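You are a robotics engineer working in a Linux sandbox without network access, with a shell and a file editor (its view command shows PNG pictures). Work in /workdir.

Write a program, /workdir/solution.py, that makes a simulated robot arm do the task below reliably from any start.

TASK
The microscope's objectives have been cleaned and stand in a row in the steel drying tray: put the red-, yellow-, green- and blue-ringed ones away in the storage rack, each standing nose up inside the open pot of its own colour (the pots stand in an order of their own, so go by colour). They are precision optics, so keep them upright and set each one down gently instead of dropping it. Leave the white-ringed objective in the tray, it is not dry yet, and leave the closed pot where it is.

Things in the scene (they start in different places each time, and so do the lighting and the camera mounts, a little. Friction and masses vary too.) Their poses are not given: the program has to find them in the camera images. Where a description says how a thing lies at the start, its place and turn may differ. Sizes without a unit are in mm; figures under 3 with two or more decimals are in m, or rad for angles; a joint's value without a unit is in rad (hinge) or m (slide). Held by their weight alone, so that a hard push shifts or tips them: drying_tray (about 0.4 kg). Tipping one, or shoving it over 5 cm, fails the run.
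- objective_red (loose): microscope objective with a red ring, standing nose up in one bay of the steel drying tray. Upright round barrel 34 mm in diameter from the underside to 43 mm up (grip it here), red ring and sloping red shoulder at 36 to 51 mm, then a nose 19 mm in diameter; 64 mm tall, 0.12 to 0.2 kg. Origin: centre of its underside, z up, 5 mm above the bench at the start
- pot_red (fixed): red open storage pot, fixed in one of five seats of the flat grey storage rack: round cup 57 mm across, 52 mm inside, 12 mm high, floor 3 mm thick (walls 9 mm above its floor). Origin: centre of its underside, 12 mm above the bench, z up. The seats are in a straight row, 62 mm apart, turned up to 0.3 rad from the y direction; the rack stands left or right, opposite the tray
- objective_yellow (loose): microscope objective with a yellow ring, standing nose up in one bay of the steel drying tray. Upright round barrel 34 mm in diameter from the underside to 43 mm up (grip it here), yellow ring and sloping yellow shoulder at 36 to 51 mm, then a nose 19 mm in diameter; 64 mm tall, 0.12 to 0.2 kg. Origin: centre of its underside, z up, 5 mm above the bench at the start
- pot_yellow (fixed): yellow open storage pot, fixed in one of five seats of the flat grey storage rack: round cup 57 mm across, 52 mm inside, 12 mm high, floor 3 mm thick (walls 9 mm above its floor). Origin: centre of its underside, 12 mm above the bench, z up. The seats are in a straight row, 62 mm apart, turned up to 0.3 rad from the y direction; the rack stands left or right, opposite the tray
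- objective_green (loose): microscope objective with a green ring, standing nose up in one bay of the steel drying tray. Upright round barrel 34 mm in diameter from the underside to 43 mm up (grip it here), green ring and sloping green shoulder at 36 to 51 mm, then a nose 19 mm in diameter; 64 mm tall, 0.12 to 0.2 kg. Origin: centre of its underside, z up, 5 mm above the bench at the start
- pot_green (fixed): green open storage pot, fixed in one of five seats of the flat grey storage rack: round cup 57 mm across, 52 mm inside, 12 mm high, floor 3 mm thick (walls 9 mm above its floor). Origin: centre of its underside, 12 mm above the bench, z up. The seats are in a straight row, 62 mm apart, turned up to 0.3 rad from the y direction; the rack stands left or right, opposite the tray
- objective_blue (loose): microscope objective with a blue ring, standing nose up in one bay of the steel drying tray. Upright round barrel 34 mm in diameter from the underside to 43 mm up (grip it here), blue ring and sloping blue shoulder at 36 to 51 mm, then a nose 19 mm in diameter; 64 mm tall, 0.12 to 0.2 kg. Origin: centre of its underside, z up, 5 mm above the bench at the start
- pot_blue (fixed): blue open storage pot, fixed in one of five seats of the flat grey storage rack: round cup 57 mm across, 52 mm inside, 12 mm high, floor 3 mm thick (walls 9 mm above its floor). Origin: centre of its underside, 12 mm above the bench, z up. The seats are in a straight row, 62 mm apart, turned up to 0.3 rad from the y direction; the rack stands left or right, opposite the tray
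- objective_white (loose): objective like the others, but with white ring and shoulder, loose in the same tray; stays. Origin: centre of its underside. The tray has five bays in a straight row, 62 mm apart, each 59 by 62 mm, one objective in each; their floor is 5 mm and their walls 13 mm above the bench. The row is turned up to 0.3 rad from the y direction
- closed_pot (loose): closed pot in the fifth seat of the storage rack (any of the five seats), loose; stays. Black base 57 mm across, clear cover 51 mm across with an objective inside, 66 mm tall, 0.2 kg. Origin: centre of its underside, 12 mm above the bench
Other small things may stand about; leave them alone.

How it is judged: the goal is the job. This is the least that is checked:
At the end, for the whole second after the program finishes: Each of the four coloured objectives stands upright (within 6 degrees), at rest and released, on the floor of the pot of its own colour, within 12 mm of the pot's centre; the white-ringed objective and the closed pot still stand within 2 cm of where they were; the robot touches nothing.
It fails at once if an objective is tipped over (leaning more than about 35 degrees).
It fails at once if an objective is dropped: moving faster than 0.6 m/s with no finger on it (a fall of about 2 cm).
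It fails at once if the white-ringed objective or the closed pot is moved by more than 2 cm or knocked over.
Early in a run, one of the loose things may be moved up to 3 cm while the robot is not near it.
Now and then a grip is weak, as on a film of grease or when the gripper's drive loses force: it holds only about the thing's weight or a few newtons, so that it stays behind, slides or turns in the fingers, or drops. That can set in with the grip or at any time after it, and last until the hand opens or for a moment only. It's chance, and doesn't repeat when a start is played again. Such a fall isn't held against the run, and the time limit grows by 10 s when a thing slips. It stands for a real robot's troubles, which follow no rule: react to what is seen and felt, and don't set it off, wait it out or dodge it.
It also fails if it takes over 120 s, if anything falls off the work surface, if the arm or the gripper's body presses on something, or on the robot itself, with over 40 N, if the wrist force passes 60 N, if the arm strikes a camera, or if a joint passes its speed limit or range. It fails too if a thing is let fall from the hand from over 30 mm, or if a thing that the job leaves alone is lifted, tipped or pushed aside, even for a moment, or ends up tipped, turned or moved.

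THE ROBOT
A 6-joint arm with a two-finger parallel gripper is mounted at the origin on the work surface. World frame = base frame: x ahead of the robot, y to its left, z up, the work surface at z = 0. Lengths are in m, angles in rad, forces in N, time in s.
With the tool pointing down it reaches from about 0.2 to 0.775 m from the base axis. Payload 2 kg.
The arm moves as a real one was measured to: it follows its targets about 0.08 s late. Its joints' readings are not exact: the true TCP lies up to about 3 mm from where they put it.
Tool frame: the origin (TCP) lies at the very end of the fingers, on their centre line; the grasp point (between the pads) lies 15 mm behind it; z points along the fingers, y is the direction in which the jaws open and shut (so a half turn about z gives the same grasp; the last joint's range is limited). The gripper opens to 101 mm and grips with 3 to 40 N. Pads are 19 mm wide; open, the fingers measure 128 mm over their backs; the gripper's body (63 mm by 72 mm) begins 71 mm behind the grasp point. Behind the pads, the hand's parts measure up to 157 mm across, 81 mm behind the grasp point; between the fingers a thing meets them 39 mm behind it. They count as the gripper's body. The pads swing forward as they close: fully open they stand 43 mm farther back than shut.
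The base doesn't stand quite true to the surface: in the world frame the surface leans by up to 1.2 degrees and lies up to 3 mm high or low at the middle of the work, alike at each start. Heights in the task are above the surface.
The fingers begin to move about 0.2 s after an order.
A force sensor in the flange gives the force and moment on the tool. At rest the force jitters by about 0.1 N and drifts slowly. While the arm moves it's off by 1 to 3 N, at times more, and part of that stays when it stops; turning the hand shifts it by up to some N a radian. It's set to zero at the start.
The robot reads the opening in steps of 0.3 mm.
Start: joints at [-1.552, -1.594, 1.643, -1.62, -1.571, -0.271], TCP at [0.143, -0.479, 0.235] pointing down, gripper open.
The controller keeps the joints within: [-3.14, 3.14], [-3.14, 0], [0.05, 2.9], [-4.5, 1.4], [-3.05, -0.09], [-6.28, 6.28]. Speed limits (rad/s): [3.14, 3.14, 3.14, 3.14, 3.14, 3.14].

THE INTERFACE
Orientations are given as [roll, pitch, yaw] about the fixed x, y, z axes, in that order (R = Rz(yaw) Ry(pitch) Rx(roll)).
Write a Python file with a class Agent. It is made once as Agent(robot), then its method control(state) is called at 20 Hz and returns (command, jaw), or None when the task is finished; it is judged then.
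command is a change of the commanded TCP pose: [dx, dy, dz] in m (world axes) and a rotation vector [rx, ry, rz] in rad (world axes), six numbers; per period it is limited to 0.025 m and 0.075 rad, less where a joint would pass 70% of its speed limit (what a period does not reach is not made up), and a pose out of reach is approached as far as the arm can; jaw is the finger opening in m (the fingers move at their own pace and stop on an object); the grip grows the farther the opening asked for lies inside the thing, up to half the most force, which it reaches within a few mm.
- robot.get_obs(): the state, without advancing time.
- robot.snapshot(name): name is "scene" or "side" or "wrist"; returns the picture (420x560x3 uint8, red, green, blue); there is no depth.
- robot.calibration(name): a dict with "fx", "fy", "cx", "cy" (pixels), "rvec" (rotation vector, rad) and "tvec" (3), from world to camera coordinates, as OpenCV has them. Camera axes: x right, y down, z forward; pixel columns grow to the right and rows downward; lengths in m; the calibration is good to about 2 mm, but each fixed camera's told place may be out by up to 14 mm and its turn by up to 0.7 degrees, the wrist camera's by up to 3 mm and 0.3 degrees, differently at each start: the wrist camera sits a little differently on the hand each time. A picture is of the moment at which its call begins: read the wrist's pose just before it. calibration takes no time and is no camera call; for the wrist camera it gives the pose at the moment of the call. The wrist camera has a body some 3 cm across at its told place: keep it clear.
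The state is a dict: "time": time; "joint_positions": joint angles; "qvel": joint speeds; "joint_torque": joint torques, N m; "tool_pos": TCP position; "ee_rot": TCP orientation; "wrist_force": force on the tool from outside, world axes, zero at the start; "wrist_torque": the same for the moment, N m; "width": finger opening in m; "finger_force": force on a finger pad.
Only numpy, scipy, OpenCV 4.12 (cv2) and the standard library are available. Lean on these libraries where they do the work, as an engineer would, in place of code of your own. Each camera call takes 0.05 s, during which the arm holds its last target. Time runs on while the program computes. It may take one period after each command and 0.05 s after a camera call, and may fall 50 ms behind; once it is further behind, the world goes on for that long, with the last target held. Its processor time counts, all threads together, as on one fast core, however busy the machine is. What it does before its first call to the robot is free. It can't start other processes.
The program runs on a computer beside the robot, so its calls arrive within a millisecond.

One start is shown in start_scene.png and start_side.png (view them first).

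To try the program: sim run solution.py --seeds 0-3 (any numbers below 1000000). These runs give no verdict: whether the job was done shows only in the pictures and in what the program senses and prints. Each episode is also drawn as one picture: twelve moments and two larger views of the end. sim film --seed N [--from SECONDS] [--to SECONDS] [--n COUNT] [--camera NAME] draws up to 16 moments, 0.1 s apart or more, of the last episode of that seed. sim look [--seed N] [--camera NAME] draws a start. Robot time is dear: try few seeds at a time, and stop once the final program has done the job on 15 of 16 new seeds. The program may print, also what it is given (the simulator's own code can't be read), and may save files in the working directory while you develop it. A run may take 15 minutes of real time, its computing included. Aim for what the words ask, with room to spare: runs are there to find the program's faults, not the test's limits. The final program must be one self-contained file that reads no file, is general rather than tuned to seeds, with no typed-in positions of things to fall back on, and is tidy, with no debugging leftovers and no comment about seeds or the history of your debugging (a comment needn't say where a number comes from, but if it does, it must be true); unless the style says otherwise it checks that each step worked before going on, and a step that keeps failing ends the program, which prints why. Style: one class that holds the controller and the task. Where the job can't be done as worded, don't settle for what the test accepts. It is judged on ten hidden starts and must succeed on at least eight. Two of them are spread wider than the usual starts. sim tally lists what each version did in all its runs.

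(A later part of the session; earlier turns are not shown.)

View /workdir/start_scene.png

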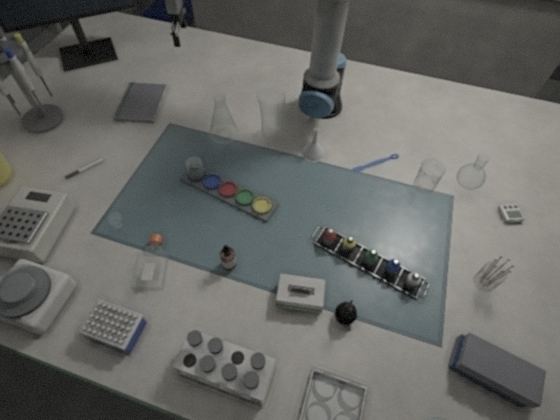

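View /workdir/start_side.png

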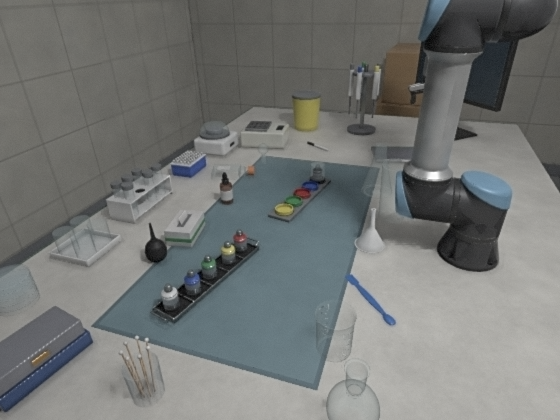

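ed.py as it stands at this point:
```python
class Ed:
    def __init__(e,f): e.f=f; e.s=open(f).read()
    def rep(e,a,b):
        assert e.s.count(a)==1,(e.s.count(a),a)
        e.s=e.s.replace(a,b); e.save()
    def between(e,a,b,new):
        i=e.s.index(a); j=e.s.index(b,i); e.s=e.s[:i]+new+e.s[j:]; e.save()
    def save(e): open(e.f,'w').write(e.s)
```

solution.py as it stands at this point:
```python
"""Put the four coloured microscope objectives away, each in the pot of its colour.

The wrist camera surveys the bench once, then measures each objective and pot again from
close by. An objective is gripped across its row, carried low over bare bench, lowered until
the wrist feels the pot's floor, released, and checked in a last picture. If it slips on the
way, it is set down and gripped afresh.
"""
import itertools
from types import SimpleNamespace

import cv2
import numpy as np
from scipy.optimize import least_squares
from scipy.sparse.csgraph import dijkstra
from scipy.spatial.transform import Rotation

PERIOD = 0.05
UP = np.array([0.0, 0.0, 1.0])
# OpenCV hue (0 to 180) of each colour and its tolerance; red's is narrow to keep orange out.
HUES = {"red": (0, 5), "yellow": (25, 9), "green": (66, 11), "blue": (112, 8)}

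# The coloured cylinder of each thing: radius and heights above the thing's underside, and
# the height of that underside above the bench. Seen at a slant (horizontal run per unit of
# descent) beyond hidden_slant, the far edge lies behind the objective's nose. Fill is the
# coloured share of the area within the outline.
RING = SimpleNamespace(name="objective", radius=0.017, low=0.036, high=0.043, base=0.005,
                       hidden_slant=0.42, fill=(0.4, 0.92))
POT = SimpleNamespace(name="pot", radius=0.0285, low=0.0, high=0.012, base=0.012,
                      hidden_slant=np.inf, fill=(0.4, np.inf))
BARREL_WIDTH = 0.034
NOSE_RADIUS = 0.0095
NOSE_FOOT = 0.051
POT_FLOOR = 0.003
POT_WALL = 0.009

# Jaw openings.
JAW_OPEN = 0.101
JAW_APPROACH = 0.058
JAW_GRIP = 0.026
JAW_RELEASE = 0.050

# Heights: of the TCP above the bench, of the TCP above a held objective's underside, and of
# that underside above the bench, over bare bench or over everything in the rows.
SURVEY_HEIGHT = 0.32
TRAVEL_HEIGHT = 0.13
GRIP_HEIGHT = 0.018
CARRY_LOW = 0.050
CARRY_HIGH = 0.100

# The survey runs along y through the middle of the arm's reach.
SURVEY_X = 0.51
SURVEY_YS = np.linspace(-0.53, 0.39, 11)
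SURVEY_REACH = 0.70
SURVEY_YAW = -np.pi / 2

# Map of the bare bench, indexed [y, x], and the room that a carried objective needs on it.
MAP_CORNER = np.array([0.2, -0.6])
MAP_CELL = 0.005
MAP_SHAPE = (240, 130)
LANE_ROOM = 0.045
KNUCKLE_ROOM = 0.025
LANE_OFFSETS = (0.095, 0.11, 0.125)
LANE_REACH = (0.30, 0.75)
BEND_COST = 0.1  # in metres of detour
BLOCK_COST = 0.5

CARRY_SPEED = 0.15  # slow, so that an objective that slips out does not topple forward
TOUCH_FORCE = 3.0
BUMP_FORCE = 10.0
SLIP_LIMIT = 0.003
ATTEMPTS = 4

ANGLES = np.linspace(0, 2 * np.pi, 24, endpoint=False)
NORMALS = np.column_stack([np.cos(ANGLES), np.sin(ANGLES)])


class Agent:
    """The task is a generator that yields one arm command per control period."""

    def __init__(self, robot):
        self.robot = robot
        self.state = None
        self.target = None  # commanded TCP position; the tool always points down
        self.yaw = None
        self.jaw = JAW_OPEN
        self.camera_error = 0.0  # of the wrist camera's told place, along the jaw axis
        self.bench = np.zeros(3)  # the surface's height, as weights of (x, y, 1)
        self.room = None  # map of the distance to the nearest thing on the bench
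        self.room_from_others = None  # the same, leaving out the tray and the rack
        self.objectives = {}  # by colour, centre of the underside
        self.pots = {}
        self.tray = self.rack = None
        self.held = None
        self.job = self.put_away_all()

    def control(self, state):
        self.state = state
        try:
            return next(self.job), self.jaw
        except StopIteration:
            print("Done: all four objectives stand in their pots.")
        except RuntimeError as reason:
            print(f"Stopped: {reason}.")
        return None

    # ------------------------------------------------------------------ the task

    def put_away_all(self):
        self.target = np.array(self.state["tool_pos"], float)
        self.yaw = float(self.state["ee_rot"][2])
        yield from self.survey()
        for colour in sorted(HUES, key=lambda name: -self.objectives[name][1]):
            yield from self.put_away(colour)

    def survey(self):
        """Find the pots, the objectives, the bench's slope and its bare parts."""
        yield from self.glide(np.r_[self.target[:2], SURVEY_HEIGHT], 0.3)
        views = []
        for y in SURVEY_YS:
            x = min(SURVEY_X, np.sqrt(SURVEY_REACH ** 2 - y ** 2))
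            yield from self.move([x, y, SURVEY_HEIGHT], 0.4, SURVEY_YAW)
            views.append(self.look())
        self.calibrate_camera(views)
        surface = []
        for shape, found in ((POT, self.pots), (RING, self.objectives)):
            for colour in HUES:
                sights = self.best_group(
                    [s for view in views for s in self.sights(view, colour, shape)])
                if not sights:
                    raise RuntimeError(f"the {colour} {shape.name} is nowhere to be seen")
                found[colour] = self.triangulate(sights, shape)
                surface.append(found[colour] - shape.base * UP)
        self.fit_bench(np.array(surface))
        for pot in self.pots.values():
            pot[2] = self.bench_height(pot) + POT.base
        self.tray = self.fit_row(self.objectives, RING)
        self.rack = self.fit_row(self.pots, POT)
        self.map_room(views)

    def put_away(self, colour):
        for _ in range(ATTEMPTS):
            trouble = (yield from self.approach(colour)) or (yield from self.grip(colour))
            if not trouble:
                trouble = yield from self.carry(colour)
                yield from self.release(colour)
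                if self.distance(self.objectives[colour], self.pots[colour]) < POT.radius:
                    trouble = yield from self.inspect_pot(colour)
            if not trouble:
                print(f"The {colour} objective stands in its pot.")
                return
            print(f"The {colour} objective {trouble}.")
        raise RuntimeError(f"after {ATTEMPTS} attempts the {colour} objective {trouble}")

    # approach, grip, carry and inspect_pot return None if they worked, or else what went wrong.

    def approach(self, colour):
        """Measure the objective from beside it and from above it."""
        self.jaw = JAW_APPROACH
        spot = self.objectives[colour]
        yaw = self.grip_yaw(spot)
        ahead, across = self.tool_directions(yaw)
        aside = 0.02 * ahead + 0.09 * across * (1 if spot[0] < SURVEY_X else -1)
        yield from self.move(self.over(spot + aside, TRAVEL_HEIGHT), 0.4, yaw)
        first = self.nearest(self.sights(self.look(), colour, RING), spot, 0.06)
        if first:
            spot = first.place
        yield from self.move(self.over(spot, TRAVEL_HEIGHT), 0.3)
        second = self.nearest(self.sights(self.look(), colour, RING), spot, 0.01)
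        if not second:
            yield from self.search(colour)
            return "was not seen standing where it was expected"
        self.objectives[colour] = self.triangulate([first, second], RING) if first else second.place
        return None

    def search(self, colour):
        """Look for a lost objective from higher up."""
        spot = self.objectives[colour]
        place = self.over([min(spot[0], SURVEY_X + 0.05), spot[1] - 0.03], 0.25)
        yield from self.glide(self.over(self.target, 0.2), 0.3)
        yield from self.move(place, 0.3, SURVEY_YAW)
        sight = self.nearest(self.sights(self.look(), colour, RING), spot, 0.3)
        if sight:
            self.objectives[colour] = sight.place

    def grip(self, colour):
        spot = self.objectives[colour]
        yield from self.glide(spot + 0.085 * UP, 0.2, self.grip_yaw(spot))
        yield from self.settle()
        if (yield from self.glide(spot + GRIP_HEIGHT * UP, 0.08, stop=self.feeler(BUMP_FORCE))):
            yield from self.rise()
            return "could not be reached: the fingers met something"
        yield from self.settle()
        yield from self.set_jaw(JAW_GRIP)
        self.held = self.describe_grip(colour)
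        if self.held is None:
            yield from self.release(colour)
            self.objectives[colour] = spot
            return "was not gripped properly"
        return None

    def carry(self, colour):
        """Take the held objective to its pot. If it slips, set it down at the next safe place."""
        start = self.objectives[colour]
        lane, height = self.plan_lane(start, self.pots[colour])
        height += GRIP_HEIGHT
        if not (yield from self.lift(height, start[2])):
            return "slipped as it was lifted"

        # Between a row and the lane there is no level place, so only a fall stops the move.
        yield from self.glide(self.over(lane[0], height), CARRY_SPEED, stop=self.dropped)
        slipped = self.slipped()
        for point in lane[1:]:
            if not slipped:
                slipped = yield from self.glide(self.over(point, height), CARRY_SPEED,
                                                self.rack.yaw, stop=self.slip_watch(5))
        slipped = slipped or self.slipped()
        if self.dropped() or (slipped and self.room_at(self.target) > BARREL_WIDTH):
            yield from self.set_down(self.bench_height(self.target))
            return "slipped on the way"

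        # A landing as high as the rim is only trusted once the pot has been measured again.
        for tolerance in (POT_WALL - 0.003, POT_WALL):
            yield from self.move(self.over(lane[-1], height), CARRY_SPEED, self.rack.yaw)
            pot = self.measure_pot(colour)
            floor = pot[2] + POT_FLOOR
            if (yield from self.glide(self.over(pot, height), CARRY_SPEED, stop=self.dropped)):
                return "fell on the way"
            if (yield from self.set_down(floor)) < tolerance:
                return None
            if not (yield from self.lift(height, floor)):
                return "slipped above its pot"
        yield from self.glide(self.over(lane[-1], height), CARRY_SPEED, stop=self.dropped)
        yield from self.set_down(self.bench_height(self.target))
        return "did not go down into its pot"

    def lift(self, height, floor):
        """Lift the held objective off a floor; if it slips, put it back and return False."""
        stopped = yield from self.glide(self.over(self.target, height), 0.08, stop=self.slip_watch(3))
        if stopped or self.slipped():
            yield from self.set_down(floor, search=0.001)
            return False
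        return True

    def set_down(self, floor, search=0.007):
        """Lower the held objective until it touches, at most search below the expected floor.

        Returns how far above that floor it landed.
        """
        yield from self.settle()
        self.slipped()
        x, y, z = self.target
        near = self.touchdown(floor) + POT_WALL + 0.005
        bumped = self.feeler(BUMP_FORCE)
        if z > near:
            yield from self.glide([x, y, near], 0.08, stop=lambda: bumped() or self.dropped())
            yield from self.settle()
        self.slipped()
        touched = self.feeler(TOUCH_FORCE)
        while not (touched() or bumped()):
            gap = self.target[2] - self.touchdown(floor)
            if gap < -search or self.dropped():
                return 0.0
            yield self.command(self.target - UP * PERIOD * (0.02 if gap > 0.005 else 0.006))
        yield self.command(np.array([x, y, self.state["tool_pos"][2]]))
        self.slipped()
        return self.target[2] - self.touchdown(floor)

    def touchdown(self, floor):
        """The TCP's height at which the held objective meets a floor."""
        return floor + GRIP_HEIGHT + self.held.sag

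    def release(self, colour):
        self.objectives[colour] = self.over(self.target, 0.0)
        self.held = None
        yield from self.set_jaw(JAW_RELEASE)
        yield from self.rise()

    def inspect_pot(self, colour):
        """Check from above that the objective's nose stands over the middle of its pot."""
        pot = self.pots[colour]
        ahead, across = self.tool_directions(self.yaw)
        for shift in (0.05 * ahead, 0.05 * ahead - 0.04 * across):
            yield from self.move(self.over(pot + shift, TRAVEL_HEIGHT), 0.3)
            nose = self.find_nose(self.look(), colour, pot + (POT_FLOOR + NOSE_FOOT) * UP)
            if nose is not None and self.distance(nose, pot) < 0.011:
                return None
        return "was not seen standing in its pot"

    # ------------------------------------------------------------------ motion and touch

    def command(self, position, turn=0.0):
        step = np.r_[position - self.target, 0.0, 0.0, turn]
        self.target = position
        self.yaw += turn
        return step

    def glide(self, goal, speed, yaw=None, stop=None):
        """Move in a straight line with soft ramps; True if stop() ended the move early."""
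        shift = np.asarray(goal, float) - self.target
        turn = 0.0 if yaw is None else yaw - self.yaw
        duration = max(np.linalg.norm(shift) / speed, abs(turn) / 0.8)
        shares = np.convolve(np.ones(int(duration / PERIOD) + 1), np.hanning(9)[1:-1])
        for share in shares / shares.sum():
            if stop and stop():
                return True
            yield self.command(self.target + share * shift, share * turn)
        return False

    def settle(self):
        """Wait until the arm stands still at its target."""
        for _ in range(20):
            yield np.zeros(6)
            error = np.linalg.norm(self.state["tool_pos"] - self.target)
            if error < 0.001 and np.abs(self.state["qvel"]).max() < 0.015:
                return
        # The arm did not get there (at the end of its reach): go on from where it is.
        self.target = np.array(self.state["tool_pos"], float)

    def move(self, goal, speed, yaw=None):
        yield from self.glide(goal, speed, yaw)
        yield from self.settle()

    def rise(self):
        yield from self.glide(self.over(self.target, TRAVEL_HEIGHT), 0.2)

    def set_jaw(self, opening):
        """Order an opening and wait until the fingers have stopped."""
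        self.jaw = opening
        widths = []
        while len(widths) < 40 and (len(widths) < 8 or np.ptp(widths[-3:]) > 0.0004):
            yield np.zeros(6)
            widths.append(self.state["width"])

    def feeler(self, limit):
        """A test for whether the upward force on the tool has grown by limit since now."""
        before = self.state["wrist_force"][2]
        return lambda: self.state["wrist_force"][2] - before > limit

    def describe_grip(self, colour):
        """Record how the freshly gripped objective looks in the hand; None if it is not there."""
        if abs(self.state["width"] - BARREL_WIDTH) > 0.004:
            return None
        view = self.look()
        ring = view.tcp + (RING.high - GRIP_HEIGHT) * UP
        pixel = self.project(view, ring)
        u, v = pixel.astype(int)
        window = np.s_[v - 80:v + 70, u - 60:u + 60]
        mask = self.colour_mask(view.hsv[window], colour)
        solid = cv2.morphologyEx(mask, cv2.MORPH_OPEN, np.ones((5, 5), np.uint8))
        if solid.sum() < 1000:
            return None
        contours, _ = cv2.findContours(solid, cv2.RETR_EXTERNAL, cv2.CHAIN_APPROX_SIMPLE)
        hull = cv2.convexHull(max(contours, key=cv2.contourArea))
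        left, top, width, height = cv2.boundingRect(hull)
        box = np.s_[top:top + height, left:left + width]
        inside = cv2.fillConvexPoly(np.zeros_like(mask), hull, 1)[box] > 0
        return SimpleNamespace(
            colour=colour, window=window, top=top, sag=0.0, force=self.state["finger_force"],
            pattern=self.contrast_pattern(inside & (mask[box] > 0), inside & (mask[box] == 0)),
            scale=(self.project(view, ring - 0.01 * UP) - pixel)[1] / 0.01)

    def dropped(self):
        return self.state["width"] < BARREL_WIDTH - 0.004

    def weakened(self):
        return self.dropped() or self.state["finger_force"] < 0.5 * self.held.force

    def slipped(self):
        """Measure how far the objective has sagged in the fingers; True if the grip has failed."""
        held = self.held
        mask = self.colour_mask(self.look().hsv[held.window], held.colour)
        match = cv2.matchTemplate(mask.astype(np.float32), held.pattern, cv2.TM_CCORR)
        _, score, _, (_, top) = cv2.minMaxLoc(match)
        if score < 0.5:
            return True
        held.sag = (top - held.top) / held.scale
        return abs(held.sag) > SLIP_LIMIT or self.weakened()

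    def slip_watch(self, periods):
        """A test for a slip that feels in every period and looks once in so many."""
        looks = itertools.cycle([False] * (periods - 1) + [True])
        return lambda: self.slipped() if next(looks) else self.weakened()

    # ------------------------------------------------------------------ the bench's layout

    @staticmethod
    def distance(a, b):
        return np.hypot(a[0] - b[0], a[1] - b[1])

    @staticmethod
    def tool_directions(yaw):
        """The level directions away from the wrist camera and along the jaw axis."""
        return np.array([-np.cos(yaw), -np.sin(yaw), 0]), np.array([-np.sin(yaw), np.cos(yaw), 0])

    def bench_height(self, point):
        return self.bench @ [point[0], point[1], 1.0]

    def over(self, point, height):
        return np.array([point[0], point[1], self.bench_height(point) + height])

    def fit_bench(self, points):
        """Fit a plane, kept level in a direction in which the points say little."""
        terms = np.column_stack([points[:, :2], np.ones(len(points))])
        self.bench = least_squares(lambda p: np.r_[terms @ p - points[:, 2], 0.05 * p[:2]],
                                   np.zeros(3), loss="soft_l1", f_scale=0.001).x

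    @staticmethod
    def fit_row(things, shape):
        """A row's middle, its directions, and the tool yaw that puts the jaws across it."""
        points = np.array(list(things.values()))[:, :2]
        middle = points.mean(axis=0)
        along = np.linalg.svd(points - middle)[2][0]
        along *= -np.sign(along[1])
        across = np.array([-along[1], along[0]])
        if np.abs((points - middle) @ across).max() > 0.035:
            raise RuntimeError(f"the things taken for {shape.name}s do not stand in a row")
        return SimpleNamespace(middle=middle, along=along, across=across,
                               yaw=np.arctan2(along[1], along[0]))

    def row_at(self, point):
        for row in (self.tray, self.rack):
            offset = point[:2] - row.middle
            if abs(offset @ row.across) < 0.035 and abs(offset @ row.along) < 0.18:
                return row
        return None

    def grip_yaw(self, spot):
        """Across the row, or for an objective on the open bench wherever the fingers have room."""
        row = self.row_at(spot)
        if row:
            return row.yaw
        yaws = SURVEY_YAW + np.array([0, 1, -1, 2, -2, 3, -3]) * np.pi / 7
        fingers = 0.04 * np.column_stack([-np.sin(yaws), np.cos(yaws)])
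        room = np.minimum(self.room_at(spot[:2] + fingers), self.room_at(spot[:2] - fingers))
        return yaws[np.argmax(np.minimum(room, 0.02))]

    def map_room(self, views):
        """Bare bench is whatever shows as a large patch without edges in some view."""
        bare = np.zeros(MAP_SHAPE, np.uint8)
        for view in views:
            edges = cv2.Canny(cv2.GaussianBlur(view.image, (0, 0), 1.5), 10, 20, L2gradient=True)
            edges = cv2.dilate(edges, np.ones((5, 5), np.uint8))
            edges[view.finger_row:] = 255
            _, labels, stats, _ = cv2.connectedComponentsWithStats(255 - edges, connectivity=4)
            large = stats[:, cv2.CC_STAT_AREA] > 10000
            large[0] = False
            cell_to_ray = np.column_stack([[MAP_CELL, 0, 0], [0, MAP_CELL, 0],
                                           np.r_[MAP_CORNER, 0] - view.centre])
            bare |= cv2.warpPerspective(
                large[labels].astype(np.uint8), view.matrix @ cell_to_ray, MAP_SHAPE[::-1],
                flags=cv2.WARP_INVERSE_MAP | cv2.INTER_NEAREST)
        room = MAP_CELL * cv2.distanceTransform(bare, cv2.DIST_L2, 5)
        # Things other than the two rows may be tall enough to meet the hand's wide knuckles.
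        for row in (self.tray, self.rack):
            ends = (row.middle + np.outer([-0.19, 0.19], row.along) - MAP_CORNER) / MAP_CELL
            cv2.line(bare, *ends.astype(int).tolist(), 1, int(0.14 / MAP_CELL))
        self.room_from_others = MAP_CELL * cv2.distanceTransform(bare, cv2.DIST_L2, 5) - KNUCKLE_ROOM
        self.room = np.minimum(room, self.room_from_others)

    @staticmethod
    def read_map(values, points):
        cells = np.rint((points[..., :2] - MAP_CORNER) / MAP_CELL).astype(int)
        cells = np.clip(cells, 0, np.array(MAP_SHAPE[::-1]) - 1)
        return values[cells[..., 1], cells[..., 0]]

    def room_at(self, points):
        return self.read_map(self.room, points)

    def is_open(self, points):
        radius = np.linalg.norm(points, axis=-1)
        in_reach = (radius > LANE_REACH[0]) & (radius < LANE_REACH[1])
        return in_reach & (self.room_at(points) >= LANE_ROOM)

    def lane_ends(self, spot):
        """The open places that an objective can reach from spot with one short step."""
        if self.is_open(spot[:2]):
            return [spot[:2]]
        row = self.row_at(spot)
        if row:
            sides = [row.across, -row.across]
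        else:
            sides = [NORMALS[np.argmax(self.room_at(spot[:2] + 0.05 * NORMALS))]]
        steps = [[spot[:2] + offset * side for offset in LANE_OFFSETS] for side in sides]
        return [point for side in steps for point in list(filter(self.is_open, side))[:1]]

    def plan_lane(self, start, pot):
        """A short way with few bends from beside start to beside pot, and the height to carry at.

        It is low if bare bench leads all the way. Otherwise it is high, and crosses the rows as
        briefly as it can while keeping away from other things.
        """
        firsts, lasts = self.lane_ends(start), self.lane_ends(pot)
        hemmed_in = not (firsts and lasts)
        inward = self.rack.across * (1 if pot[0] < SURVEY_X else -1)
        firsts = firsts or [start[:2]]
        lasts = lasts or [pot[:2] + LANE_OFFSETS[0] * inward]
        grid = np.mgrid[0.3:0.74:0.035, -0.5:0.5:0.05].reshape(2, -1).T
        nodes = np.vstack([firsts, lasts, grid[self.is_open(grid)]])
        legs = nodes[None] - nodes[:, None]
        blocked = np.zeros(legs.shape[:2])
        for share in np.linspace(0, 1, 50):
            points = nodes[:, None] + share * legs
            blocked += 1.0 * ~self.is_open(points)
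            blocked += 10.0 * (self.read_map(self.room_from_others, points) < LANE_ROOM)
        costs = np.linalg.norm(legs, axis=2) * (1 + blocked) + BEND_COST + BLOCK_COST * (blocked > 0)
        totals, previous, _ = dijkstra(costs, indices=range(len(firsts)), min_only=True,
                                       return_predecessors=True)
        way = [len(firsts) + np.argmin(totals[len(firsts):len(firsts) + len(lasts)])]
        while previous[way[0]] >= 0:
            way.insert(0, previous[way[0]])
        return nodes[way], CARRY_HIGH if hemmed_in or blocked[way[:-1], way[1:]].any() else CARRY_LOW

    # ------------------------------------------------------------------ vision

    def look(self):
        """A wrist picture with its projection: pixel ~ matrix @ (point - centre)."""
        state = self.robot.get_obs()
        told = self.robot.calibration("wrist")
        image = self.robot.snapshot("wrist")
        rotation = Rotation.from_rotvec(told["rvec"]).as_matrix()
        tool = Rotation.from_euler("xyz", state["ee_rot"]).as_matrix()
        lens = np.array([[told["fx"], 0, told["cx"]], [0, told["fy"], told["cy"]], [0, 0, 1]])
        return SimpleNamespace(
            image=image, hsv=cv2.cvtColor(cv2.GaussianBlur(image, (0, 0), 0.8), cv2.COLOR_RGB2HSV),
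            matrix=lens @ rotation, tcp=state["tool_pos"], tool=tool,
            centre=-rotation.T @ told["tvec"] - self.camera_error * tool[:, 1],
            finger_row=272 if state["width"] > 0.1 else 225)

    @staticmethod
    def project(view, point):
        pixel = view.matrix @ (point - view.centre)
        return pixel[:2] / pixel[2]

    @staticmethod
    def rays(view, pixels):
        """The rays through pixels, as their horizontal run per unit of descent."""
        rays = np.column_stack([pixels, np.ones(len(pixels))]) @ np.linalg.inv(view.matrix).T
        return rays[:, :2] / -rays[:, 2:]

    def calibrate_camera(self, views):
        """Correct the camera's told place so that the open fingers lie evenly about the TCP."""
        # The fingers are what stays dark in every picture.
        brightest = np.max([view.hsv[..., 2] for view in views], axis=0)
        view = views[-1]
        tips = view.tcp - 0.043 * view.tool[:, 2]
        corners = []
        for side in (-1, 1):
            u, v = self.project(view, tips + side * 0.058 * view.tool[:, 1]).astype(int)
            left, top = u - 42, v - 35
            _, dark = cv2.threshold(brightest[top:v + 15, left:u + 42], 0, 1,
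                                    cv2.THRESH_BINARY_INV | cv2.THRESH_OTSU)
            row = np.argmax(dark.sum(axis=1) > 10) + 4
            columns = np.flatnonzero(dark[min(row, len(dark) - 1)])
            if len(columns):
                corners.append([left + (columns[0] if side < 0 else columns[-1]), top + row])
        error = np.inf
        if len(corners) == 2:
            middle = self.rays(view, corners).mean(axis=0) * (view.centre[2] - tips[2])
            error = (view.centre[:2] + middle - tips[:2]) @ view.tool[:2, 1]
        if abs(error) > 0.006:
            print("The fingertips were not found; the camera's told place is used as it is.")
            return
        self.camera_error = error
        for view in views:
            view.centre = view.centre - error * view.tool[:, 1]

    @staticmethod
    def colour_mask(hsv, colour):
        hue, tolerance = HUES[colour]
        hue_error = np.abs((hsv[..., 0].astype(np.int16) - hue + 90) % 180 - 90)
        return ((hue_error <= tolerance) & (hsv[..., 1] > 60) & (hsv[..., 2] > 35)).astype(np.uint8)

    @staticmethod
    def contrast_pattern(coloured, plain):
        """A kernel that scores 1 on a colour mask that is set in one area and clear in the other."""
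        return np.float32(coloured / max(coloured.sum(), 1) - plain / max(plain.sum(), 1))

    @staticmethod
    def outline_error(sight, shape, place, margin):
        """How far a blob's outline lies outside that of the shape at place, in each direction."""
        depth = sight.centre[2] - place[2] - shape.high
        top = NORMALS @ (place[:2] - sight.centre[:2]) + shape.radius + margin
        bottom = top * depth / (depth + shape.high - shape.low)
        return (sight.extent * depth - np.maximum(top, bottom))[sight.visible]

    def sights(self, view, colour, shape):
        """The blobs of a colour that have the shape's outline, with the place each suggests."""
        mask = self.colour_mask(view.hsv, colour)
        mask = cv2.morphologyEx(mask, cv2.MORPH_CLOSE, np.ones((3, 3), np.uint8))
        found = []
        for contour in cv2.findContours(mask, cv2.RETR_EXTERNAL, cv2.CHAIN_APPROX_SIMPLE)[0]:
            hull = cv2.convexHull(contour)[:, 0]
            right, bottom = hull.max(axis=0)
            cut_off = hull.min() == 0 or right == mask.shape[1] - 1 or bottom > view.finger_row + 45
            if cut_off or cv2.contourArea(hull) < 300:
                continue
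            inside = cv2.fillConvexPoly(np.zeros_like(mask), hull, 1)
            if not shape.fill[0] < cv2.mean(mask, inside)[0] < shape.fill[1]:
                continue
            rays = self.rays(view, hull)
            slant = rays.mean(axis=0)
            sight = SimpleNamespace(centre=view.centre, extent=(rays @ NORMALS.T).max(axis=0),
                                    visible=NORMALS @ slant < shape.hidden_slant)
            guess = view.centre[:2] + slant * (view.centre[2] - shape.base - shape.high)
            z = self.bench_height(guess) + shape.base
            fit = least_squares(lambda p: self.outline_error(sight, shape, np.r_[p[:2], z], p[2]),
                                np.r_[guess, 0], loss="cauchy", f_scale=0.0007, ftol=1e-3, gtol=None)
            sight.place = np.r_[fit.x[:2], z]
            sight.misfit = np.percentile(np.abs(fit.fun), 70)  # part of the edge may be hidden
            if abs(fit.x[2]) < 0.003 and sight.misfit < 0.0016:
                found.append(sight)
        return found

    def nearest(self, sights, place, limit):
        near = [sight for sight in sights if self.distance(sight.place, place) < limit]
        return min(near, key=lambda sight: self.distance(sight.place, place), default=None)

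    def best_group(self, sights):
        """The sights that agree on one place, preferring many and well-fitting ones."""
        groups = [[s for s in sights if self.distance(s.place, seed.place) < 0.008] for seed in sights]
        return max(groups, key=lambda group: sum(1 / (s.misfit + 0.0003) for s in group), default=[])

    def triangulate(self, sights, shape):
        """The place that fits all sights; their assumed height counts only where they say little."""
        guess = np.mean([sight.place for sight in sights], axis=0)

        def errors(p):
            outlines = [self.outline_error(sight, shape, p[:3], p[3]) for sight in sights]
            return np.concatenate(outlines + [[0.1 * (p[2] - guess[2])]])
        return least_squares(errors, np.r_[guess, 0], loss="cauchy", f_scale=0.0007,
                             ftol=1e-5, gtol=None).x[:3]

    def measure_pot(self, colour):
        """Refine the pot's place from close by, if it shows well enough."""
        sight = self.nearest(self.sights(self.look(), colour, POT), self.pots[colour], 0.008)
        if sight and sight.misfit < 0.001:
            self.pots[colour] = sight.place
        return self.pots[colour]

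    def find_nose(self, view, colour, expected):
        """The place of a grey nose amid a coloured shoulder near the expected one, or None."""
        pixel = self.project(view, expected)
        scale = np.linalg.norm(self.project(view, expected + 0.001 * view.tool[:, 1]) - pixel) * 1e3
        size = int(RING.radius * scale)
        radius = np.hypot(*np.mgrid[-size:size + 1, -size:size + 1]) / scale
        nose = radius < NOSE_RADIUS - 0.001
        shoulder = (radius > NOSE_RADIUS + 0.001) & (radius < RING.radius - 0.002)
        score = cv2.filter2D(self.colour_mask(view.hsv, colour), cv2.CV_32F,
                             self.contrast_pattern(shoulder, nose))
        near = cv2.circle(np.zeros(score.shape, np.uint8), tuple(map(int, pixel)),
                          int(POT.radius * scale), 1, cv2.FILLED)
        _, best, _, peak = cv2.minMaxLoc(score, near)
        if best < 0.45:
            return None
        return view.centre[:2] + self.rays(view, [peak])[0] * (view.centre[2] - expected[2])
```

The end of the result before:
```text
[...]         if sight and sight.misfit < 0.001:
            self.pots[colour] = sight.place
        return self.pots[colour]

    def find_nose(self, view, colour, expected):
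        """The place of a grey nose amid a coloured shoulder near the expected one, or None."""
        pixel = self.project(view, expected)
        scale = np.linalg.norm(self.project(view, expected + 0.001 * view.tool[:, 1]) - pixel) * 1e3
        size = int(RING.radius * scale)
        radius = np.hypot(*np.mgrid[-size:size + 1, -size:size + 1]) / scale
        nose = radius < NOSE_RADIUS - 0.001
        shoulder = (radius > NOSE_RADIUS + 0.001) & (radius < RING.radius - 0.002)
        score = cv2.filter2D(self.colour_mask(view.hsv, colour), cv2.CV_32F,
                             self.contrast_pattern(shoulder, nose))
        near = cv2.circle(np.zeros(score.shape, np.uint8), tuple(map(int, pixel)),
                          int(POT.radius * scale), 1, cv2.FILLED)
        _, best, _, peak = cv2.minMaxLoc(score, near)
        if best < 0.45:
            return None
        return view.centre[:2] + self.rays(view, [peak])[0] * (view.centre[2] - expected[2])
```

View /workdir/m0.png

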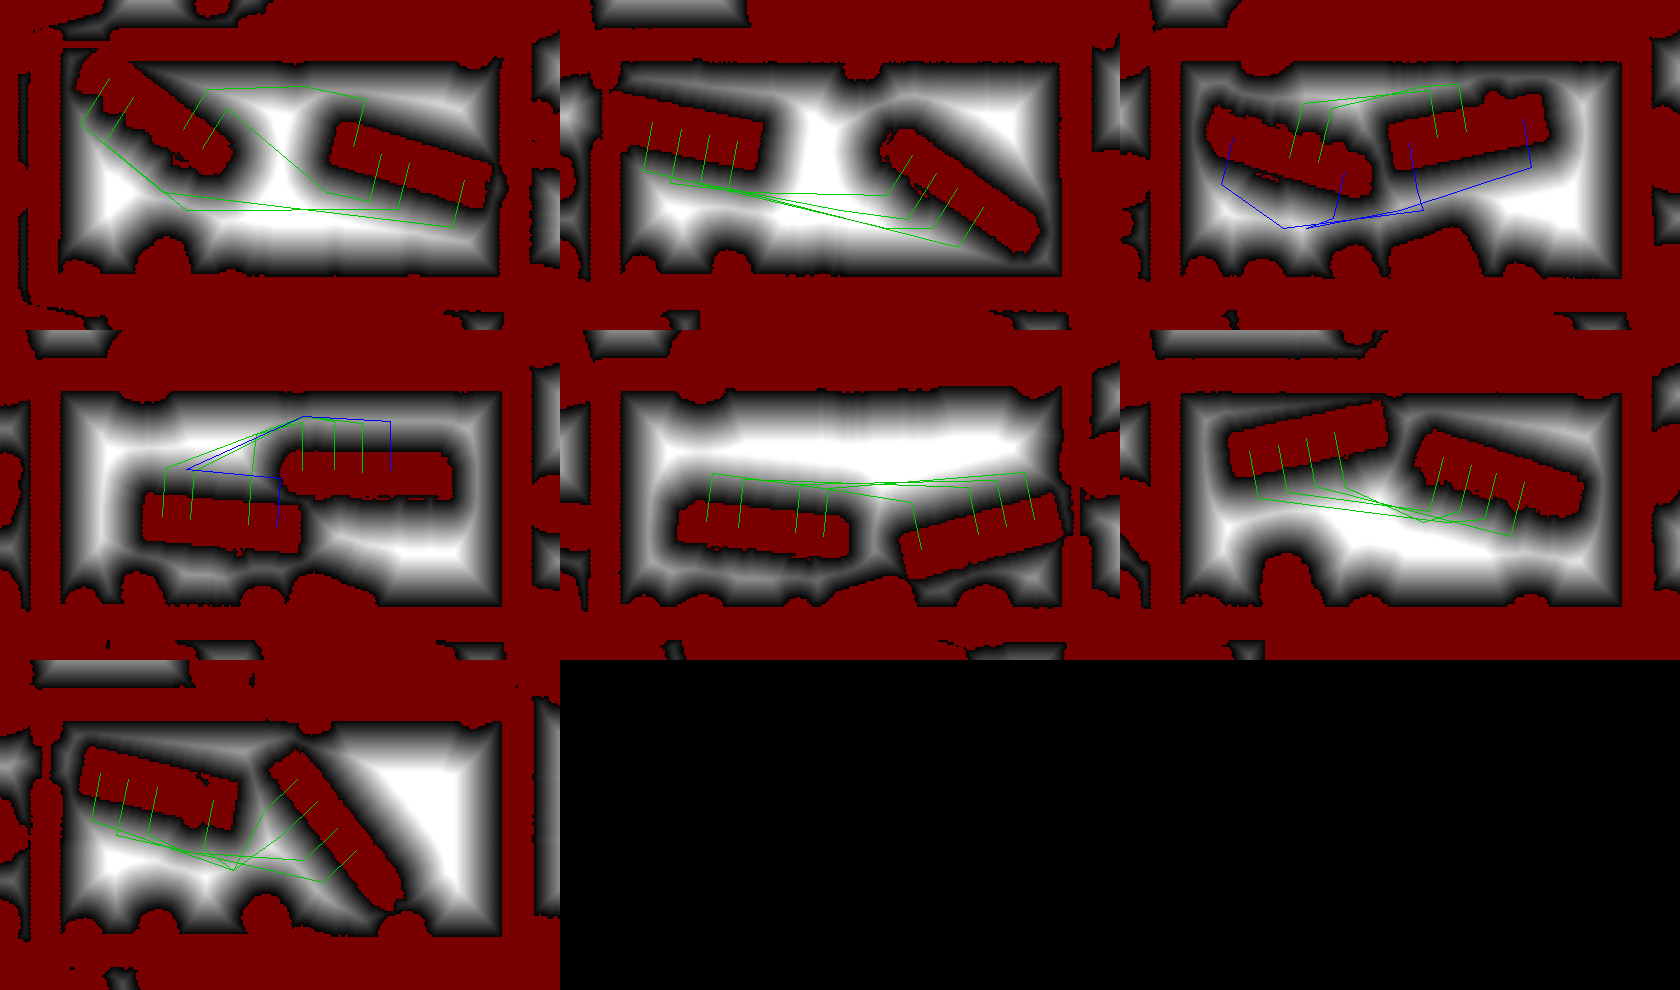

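```bash
cd /workdir; python3 - <<'E'
from ed import Ed
e=Ed('solution.py')
e.between("    def slipped(self)","    def slip_watch",'''    def measure_sag(self):
        """Update how far the objective has slid down in the fingers; False if it is not seen."""
        held = self.held
        mask = self.colour_mask(self.look().hsv[held.window], held.colour)
        match = cv2.matchTemplate(mask.astype(np.float32), held.pattern, cv2.TM_CCORR)
        _, score, _, (_, top) = cv2.minMaxLoc(match)
        if score < 0.5:
            return False
        held.sag = (top - held.top) / held.scale
        return True

    def slipped(self):
        return not self.measure_sag() or abs(self.held.sag) > SLIP_LIMIT or self.weakened()

''')
assert e.s.count("\n        self.slipped()\n")==3
e.s=e.s.replace("\n        self.slipped()\n","\n        self.measure_sag()\n"); e.save()
e.rep("slow, so that an objective that slips out does not topple forward","slow, so that an objective that slips out is less likely to topple")
e.rep('''        """A wrist picture with its projection: pixel ~ matrix @ (point - centre)."""''','''        """A wrist picture with its projection: pixel ~ matrix @ (point - centre).

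        The hand hides more and more of the picture from finger_row downward.
        """''')
e.rep('''    def grip(self, colour):
''','''    def grip(self, colour):
        """Lower the fingers around the barrel and close them."""
''')
e.rep("[[s for s in sights if self.distance(s.place, seed.place) < 0.008] for seed in sights]","[[s for s in sights if self.distance(s.place, one.place) < 0.008] for one in sights]")
e.rep("(at the end of its reach): go on","(out of reach, or in contact): go on")
E
md5sum solution.py; sim run solution.py --seeds 100-103 2>&1
```

```text
b011419c5f6523739949b80f5829f5b4  solution.py
seed 100: ran (78.93 s, 0.23 s of it while the program computed)
  peaks (forces smoothed over 0.04 s; joint_speed as a share of its limit): {'wrist_N': 4.06, 'joint_speed': 0.37}
  printed:
    The blue objective stands in its pot.
    The yellow objective stands in its pot.
    The green objective stands in its pot.
    The red objective stands in its pot.
    Done: all four objectives stand in their pots.
seed 101: ran (74.6 s, 0.25 s of it while the program computed)
  peaks (forces smoothed over 0.04 s; joint_speed as a share of its limit): {'wrist_N': 6.63, 'joint_speed': 0.37}
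  printed:
    The red objective stands in its pot.
    The green objective stands in its pot.
    The blue objective stands in its pot.
    The yellow objective stands in its pot.
    Done: all four objectives stand in their pots.
seed 102: ran (84.96 s, 0.26 s of it while the program computed)
  peaks (forces smoothed over 0.04 s; joint_speed as a share of its limit): {'wrist_N': 6.66, 'joint_speed': 0.44}
  printed:
    The blue objective stands in its pot.
    The yellow objective stands in its pot.
    The green objective slipped as it was lifted.
    The green objective stands in its pot.
    The red objective stands in its pot.
    Done: all four objectives stand in their pots.
seed 103: ran (81.73 s, 0.28 s of it while the program computed)
  peaks (forces smoothed over 0.04 s; joint_speed as a share of its limit): {'wrist_N': 5.7, 'joint_speed': 0.37}
  printed:
    The blue objective stands in its pot.
    The yellow objective stands in its pot.
    The green objective stands in its pot.
    The red objective stands in its pot.
    Done: all four objectives stand in their pots.
seed 100 drawn, picture: /workdir/pics/film_22_100.png
seed 101 drawn, picture: /workdir/pics/film_22_101.png
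seed 102 drawn, picture: /workdir/pics/film_22_102.png
seed 103 drawn, picture: /workdir/pics/film_22_103.png
4 run
```

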